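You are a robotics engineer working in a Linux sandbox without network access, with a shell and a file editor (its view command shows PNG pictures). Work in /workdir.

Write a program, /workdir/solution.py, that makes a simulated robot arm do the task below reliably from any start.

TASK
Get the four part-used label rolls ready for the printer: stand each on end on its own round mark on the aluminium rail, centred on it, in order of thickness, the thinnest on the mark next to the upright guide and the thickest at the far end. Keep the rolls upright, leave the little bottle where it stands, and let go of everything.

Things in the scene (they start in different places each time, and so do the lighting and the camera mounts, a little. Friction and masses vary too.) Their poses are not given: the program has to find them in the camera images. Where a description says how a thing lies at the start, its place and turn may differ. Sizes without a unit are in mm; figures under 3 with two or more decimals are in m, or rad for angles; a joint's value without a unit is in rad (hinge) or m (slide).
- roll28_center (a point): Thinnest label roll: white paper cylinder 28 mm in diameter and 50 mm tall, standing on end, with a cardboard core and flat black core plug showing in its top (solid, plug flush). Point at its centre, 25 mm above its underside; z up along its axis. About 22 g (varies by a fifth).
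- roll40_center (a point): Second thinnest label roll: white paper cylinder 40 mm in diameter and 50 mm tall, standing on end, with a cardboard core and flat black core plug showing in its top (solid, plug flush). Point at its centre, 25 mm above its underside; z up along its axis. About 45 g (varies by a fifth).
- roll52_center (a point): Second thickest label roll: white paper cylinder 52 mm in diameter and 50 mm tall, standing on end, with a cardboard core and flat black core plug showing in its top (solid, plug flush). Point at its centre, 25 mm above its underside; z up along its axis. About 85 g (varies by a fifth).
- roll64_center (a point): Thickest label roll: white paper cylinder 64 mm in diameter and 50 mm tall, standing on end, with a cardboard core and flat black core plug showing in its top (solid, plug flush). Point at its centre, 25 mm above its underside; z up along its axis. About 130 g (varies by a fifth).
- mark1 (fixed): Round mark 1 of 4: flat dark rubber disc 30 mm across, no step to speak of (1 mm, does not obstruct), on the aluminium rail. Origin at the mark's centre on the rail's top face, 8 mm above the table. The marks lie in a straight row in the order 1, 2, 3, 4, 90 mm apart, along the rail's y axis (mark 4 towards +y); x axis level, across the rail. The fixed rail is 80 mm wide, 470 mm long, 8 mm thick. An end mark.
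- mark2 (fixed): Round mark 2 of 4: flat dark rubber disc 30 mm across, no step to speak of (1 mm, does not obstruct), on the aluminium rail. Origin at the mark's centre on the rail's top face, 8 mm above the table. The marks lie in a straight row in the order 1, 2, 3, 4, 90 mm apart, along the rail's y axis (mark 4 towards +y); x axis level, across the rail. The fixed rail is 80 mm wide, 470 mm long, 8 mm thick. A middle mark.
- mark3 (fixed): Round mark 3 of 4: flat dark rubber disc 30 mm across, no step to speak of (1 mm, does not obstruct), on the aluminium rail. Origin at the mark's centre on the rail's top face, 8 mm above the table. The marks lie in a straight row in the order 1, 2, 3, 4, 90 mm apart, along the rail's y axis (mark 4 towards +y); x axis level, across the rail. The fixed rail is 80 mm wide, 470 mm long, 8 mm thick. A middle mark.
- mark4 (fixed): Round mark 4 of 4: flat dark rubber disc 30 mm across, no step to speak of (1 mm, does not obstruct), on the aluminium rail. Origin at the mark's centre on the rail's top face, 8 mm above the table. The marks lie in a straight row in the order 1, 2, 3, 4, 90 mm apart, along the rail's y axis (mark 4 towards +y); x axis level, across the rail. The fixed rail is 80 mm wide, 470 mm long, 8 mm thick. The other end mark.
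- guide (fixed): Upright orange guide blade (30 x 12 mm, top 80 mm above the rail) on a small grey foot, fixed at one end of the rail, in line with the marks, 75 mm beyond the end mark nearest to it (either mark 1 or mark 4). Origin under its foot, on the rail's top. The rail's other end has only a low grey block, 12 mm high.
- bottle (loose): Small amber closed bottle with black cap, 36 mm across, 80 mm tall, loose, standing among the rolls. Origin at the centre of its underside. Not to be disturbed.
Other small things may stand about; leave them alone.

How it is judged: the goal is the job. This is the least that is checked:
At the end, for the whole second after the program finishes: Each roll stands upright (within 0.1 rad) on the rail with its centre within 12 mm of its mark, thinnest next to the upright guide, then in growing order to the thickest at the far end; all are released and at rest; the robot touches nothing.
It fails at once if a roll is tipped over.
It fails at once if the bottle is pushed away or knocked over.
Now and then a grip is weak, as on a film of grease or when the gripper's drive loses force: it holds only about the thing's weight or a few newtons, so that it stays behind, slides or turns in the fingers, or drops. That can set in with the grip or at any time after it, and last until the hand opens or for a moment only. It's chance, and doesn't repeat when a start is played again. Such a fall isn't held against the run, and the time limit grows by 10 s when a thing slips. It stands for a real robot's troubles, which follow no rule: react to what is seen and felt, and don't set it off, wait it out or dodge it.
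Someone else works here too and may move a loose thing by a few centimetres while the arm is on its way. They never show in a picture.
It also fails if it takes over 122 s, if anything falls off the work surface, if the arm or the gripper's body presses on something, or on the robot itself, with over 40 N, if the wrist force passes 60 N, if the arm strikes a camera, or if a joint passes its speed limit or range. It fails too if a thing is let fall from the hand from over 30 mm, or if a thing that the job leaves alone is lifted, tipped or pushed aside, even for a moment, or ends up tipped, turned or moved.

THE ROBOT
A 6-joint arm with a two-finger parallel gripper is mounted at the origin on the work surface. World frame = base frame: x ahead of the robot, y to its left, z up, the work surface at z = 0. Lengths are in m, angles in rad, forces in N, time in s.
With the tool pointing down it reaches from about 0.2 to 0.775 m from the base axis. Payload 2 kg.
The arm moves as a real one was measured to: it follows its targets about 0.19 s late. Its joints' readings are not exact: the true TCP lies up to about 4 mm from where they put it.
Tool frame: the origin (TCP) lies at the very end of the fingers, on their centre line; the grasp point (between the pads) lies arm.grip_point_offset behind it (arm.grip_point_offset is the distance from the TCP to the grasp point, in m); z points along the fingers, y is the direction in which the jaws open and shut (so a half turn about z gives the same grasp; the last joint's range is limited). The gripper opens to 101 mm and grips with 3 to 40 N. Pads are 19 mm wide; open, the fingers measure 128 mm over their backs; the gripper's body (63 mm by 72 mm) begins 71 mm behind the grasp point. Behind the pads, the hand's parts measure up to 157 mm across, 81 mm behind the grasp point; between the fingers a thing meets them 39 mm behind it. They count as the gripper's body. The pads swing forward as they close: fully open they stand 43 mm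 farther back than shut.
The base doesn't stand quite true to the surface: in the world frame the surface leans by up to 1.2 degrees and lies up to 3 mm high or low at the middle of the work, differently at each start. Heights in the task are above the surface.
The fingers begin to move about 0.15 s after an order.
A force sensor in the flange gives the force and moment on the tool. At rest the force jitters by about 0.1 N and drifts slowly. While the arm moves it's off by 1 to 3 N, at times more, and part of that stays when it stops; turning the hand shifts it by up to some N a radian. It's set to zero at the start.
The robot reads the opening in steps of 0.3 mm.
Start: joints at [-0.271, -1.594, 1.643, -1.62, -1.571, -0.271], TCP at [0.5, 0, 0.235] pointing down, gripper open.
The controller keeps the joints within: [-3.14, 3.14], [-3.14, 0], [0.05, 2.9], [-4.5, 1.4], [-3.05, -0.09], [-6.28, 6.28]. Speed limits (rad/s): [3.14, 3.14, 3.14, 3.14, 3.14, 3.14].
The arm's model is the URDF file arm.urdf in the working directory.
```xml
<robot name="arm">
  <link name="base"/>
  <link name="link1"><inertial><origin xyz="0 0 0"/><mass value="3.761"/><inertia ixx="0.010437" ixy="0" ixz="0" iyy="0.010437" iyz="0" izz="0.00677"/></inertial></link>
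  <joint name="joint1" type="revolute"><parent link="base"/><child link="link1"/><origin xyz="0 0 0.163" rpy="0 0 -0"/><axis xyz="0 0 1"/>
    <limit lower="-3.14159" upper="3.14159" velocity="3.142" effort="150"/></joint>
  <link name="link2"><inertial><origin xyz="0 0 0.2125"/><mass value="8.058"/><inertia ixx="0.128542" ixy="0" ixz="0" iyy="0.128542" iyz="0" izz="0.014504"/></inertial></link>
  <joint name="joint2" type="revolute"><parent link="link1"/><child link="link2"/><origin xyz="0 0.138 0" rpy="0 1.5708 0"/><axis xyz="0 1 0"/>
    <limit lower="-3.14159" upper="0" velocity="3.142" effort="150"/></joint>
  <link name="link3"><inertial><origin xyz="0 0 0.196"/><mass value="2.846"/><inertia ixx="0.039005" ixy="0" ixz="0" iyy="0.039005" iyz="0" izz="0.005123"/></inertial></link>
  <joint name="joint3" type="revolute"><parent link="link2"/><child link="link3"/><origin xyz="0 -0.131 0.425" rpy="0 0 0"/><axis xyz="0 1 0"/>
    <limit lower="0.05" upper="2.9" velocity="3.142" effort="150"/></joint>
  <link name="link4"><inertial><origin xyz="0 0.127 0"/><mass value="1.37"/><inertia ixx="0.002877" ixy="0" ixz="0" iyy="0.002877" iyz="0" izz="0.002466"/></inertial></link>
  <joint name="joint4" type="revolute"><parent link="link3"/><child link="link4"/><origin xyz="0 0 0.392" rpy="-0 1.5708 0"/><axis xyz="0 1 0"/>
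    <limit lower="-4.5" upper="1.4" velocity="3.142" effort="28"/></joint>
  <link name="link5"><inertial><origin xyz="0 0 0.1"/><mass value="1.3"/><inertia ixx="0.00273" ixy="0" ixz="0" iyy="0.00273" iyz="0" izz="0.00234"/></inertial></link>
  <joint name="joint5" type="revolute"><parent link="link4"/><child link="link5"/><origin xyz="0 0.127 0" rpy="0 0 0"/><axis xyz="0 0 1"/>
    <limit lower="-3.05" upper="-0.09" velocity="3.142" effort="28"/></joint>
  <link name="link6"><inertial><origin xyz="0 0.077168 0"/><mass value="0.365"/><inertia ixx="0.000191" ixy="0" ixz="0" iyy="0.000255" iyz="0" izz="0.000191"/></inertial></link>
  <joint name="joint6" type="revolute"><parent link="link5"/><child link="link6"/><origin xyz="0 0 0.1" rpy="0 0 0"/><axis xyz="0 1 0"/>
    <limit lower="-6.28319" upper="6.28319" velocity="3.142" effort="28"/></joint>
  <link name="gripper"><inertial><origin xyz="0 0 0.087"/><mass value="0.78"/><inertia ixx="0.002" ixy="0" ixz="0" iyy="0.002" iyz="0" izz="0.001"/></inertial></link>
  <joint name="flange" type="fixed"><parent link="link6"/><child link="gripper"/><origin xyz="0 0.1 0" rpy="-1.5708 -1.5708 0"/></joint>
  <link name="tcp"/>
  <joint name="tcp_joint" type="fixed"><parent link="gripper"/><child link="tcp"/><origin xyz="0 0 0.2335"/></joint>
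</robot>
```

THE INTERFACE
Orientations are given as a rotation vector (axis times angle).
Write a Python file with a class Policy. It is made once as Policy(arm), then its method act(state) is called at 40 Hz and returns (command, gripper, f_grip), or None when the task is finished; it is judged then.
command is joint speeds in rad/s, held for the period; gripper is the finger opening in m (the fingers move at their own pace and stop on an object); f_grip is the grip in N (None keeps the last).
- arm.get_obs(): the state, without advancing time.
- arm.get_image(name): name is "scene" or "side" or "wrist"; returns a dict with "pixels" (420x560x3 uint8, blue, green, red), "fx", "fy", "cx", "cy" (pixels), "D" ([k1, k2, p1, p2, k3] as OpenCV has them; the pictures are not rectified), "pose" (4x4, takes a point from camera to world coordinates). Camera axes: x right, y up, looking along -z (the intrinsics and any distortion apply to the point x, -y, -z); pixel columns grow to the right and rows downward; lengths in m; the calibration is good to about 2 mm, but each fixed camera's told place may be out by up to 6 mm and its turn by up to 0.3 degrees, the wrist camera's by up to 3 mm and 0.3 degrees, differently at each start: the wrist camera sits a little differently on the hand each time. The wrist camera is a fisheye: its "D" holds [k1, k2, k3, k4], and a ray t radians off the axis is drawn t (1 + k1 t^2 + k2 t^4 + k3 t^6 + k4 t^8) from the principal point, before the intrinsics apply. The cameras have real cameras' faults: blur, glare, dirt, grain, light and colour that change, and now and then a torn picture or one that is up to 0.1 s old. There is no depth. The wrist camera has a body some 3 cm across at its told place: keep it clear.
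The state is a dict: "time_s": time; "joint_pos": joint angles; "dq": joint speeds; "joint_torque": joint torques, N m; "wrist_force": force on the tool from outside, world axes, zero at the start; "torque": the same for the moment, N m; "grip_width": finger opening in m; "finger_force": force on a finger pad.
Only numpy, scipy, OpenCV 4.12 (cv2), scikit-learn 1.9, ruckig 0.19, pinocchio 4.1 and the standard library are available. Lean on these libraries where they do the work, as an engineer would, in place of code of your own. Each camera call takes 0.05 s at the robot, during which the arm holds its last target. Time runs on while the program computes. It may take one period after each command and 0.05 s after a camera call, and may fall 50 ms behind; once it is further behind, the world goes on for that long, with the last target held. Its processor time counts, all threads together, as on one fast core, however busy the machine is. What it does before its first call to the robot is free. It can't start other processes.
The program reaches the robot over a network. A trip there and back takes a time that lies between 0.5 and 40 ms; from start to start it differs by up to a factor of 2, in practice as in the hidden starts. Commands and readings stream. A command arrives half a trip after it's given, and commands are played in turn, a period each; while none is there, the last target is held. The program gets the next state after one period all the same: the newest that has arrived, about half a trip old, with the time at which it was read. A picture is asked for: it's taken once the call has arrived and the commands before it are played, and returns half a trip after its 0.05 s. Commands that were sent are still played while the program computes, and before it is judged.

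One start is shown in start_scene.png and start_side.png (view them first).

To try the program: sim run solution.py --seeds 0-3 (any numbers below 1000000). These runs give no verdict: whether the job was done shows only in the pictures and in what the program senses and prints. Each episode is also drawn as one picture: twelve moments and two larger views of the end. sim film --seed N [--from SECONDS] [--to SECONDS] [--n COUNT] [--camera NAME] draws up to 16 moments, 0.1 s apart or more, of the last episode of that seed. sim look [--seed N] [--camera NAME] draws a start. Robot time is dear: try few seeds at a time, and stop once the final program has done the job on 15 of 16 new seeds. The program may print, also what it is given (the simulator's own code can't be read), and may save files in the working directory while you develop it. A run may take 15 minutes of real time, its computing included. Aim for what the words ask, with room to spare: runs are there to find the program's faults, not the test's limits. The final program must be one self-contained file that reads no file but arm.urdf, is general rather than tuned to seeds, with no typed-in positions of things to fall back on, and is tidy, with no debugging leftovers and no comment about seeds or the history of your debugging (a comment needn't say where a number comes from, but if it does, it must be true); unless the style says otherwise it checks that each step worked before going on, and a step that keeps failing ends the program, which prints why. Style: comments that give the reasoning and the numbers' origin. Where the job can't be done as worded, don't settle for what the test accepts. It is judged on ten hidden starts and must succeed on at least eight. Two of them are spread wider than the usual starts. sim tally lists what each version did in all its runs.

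View /workdir/start_scene.png

View /workdir/start_side.png

```bash
cd /workdir; ls -la; sim --help; sim run --help; sim look --help; sim film --help; nproc; python -V
```

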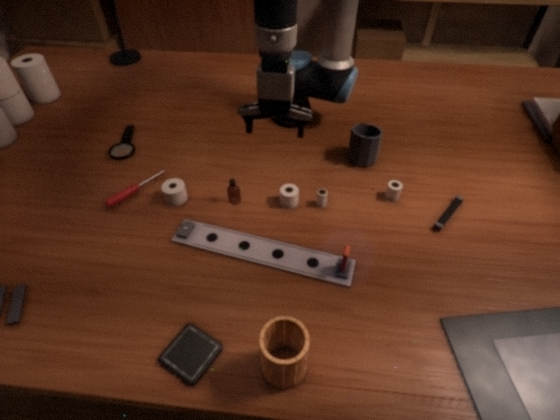

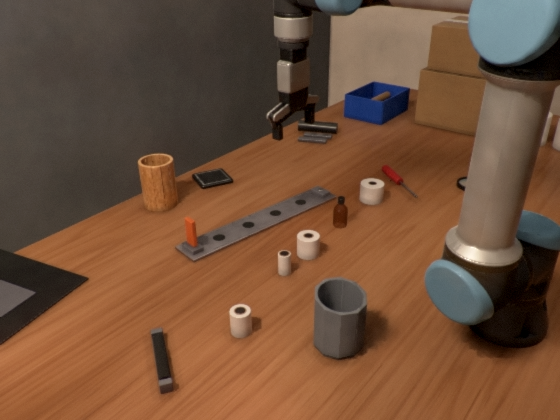

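```text
total 644
drwxr-xr-x  3 agent agent   4096 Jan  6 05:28 .
drwxr-xr-x 23 root  root    4096 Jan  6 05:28 ..
-rw-r--r--  1 agent agent   2854 Jan  1  1970 arm.urdf
drwxr-xr-x  2 agent agent   4096 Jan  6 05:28 pics
-rw-r--r--  1 agent agent 336921 Jan  1  1970 start_scene.png
-rw-r--r--  1 agent agent 301675 Jan  1  1970 start_side.png
usage: sim [-h] {run,look,film,tally} ...

positional arguments:
  {run,look,film,tally}

options:
  -h, --help            show this help message and exit
usage: sim run [-h] [--seeds SEEDS] [--film] program

positional arguments:
  program

options:
  -h, --help     show this help message and exit
  --seeds SEEDS
  --film
usage: sim look [-h] [--seed SEED] [--camera CAMERA]

options:
  -h, --help       show this help message and exit
  --seed SEED
  --camera CAMERA
usage: sim film [-h] [--seed SEED] [--from START] [--to STOP] [--n N]
                [--camera CAMERA]

options:
  -h, --help       show this help message and exit
  --seed SEED
  --from START
  --to STOP
  --n N
  --camera CAMERA
4
Python 3.13.15
```

```bash
cd /workdir; for s in 1 2 3 4 5 6; do sim look --seed $s; done; sim look --seed 1 --camera wrist; ls -la pics; sim tally
```

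```text
picture: /workdir/pics/look_1.png
picture: /workdir/pics/look_2.png
picture: /workdir/pics/look_3.png
picture: /workdir/pics/look_4.png
picture: /workdir/pics/look_5.png
picture: /workdir/pics/look_6.png
picture: /workdir/pics/look_7.png
total 2224
drwxr-xr-x 2 agent agent   4096 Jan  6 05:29 .
drwxr-xr-x 3 agent agent   4096 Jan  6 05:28 ..
-rw-r--r-- 1 agent agent 310094 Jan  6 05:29 look_1.png
-rw-r--r-- 1 agent agent 333560 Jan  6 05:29 look_2.png
-rw-r--r-- 1 agent agent 341967 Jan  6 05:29 look_3.png
-rw-r--r-- 1 agent agent 296031 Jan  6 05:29 look_4.png
-rw-r--r-- 1 agent agent 328439 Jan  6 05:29 look_5.png
-rw-r--r-- 1 agent agent 337917 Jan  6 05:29 look_6.png
-rw-r--r-- 1 agent agent 303631 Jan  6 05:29 look_7.png
no runs yet
```

```bash
cd /workdir; python -c "
import cv2,numpy as np
I=[cv2.imread(f'pics/look_{i}.png') for i in range(1,7)]
print(I[0].shape)
cv2.imwrite('m.png',np.vstack([np.hstack(I[:3]),np.hstack(I[3:])]))"
```

View /workdir/m.png

View /workdir/pics/look_7.png

```text
(420, 560, 3)
```

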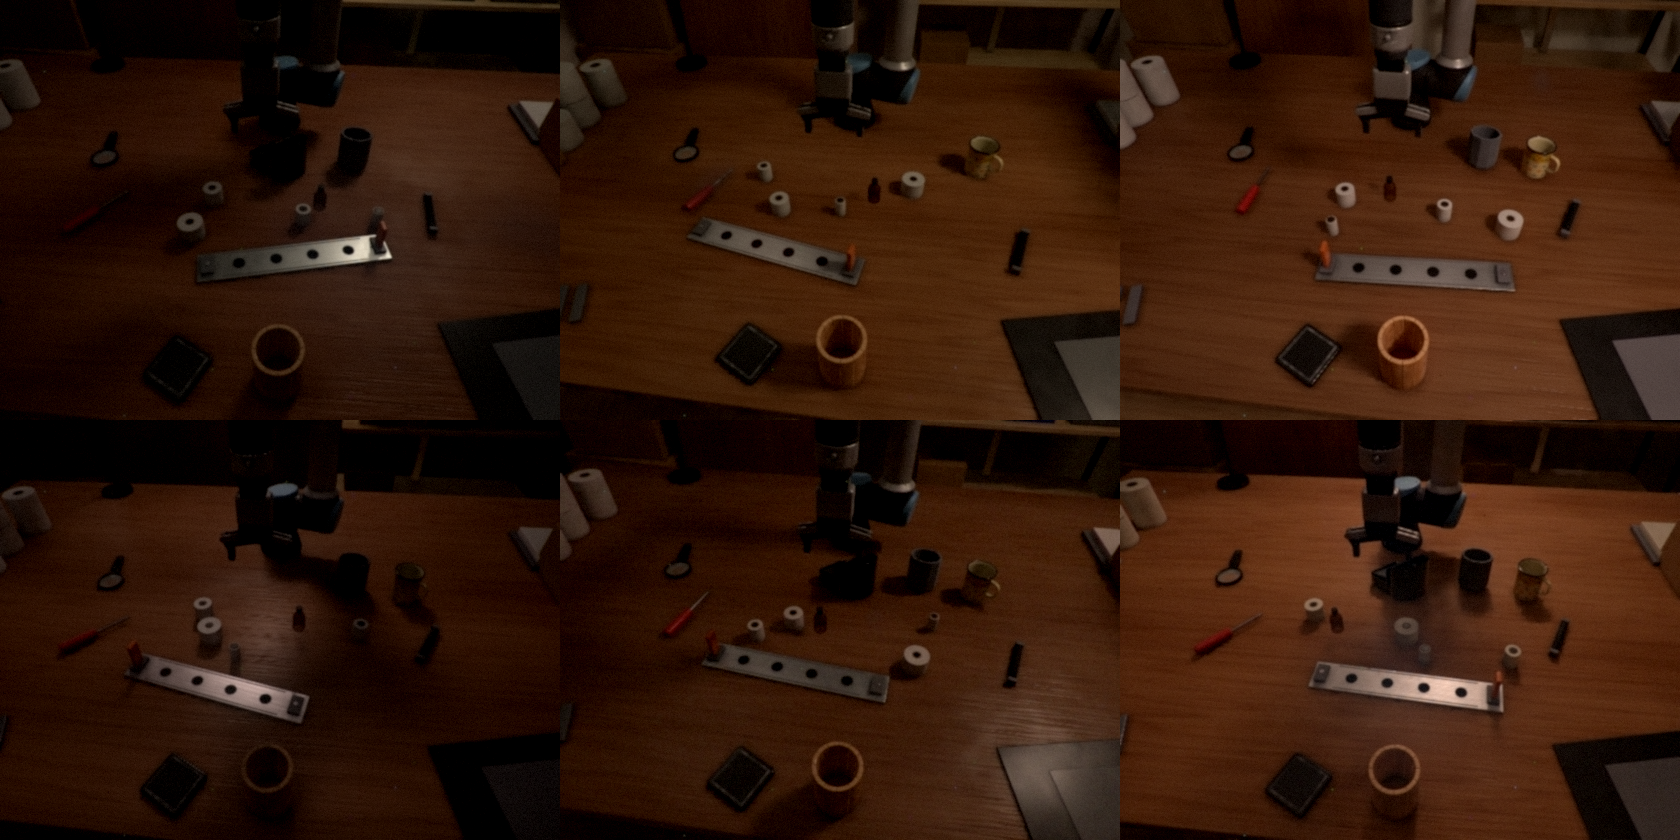

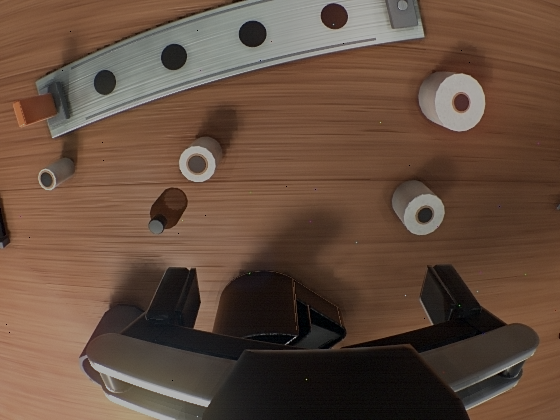

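```bash
cd /workdir; mkdir -p dev data; cat > dev/collect.py <<'E'
import numpy as np, pinocchio as pin, pickle, time, cv2
from scipy.spatial.transform import Rotation as Rot
class Policy:
    def __init__(s,arm):
        s.arm=arm; s.m=pin.buildModelFromUrdf('arm.urdf'); s.d=s.m.createData(); s.f=s.m.getFrameId('tcp')
        s.g=s.run(); s.log=[]; s.im=[]
    def fk(s,q):
        pin.framesForwardKinematics(s.m,s.d,q); return s.d.oMf[s.f].homogeneous.copy()
    def ik(s,T,q):
        q=q.copy()
        for i in range(50):
            C=s.fk(q); e=np.r_[T[:3,3]-C[:3,3],pin.log3(T[:3,:3]@C[:3,:3].T)]
            J=pin.computeFrameJacobian(s.m,s.d,q,s.f,pin.LOCAL_WORLD_ALIGNED)
            dq=np.linalg.solve(J,e); q+=dq*min(1,.3/np.abs(dq).max()) if np.abs(dq).max()>0 else 0
        return q
    def act(s,st):
        s.st=st
        try: r=next(s.g)
        except StopIteration:
            pickle.dump((s.im,s.log),open('data/c%d.pkl'%int(time.time()*10),'wb')); return None
        s.log.append((st,r)); return r
    def snap(s,n):
        im=s.arm.get_image(n); im['name']=n; im['q']=np.array(s.st['joint_pos']); im['T']=s.fk(im['q']); s.im.append(im); return im
    def run(s):
        print(s.st, s.arm.grip_point_offset,[a for a in dir(s.arm) if a[0]!='_'])
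        np.set_printoptions(precision=4,suppress=True)
        q=np.array(s.st['joint_pos']); T0=s.fk(q); print(T0)
        for n in ['scene','side','wrist']:
            im=s.snap(n); print(n,{k:v for k,v in im.items() if k not in('pixels','T','q')})
        print(np.linalg.inv(T0)@im['pose'])
        for p,yaw in [((.42,0,.25),0),((.40,.18,.2),0),((.40,-.18,.2),0),((.55,-.1,.15),0),((.55,.1,.15),0),((.48,.1,.12),1.2)]:
            T=T0.copy(); T[:3,3]=p; T[:3,:3]=Rot.from_euler('z',yaw).as_matrix()@T0[:3,:3]
            q1=s.ik(T,q); N=50
            u=np.linspace(0,1,N+1); u=10*u**3-15*u**4+6*u**5
            for k in range(N): yield (q1-q)*(u[k+1]-u[k])*40,0.101,20
            for k in range(20): yield np.zeros(6),0.101,20
            q=q1; im=s.snap('wrist'); print(s.st['time_s'],q-s.st['joint_pos'],(np.linalg.inv(im['T'])@im['pose'])[:3,3],s.st['wrist_force'])
        for w in [.08,.06,.04,.02,0]:
            for k in range(25): yield np.zeros(6),w,20
            s.snap('wrist'); print(w,s.st['grip_width'],s.st['finger_force'])
E
sim run dev/collect.py --seeds 1; ls data
```

```text
seed 1: ran (15.63 s)
  peaks (forces smoothed over 0.04 s; joint_speed as a share of its limit): {'wrist_N': 1.38, 'joint_speed': 0.54}
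  printed:
    {'time_s': 0.0, 'joint_pos': array([-0.271296, -1.5939  ,  1.6434  , -1.6203  , -1.5708  , -0.271296]), 'dq': array([-0.00039901,  0.00033554, -0.00167966,  0.00015684,  0.00211872,
            0.00184839]), 'joint_torque': array([-1.33801512e-01, -2.07426827e+01, -2.25636107e+01, -2.43714759e+00,
            5.56062021e-03,  4.61035794e-03]), 'wrist_force': array([0., 0., 0.]), 'torque': array([0.00969163, 0.00646071, 0.00365191]), 'finger_force': 0.0, 'grip_width': 0.100683} 0.015 ['MotionError', 'get_image', 'get_obs', 'grip_point_offset']
    [[ 1.     0.    -0.     0.5  ]
     [ 0.    -1.    -0.     0.   ]
     [-0.     0.    -1.     0.235]
     [ 0.     0.     0.     1.   ]]
    scene {'fx': 376.075, 'fy': 375.90000000000003, 'cx': 280.375, 'cy': 209.85, 'D': array([-0.028 ,  0.0185,  0.    ,  0.    ,  0.    ]), 'pose': array([[-0.0763, -0.6963,  0.7136,  1.1898],
           [ 0.9971, -0.0587,  0.0493,  0.0904],
           [ 0.0076,  0.7153,  0.6988,  0.7206],
           [ 0.    ,  0.    ,  0.    ,  1.    ]]), 'name': 'scene'}
    side {'fx': 537.7166666666667, 'fy': 537.7166666666667, 'cx': 285.21666666666664, 'cy': 222.56666666666666, 'D': array([-0.0057,  0.    ,  0.    ,  0.    ,  0.    ]), 'pose': array([[-0.8228,  0.2883, -0.4898, -0.1177],
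           [-0.5683, -0.4245,  0.7048,  0.9181],
           [-0.0047,  0.8583,  0.5132,  0.692 ],
           [ 0.    ,  0.    ,  0.    ,  1.    ]]), 'name': 'side'}
    wrist {'fx': 366.8875, 'fy': 366.625, 'cx': 279.5, 'cy': 209.5, 'D': array([-0.012,  0.   ,  0.   ,  0.   ]), 'pose': array([[-0.0005,  0.9144,  0.4048,  0.592 ],
           [-1.    , -0.0006,  0.    ,  0.0169],
           [ 0.0003, -0.4048,  0.9144,  0.4087],
           [ 0.    ,  0.    ,  0.    ,  1.    ]]), 'name': 'wrist'}
    [[-0.0005  0.9144  0.4048  0.092 ]
     [ 1.      0.0006 -0.     -0.0169]
     [-0.0003  0.4048 -0.9144 -0.1737]
     [ 0.      0.      0.      1.    ]]
    1.9 [-0.     -0.0001  0.      0.     -0.     -0.    ] [ 0.092  -0.0169 -0.1738] [ 0.997   0.2534 -0.0796]
    3.7 [ 0.0001  0.      0.     -0.0001  0.      0.0001] [ 0.092  -0.0169 -0.1738] [ 0.6937  0.391  -0.3179]
    5.5 [-0.0002  0.     -0.      0.     -0.     -0.0003] [ 0.092  -0.0169 -0.1737] [0.322  0.496  0.3296]
    7.3083 [ 0.0001  0.0001 -0.0001 -0.     -0.      0.0001] [ 0.092  -0.0169 -0.1738] [-0.1889 -0.0123  0.6256]
    9.1083 [0.0001 0.     0.     0.     0.     0.0001] [ 0.092  -0.0169 -0.1737] [ 0.2371 -0.3739  0.0451]
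    10.9083 [ 0.     -0.      0.0001 -0.     -0.     -0.0004] [ 0.092  -0.0169 -0.1737] [3.5672 6.9998 0.0566]
    0.08 0.080004 0.0
    0.06 0.060003 0.0
    0.04 0.040002 0.0
    0.02 0.020001 0.0
    0 -0.0 0.0
seed 1 drawn, picture: /workdir/pics/film_1_1.png
1 run
c17992134133.pkl
```

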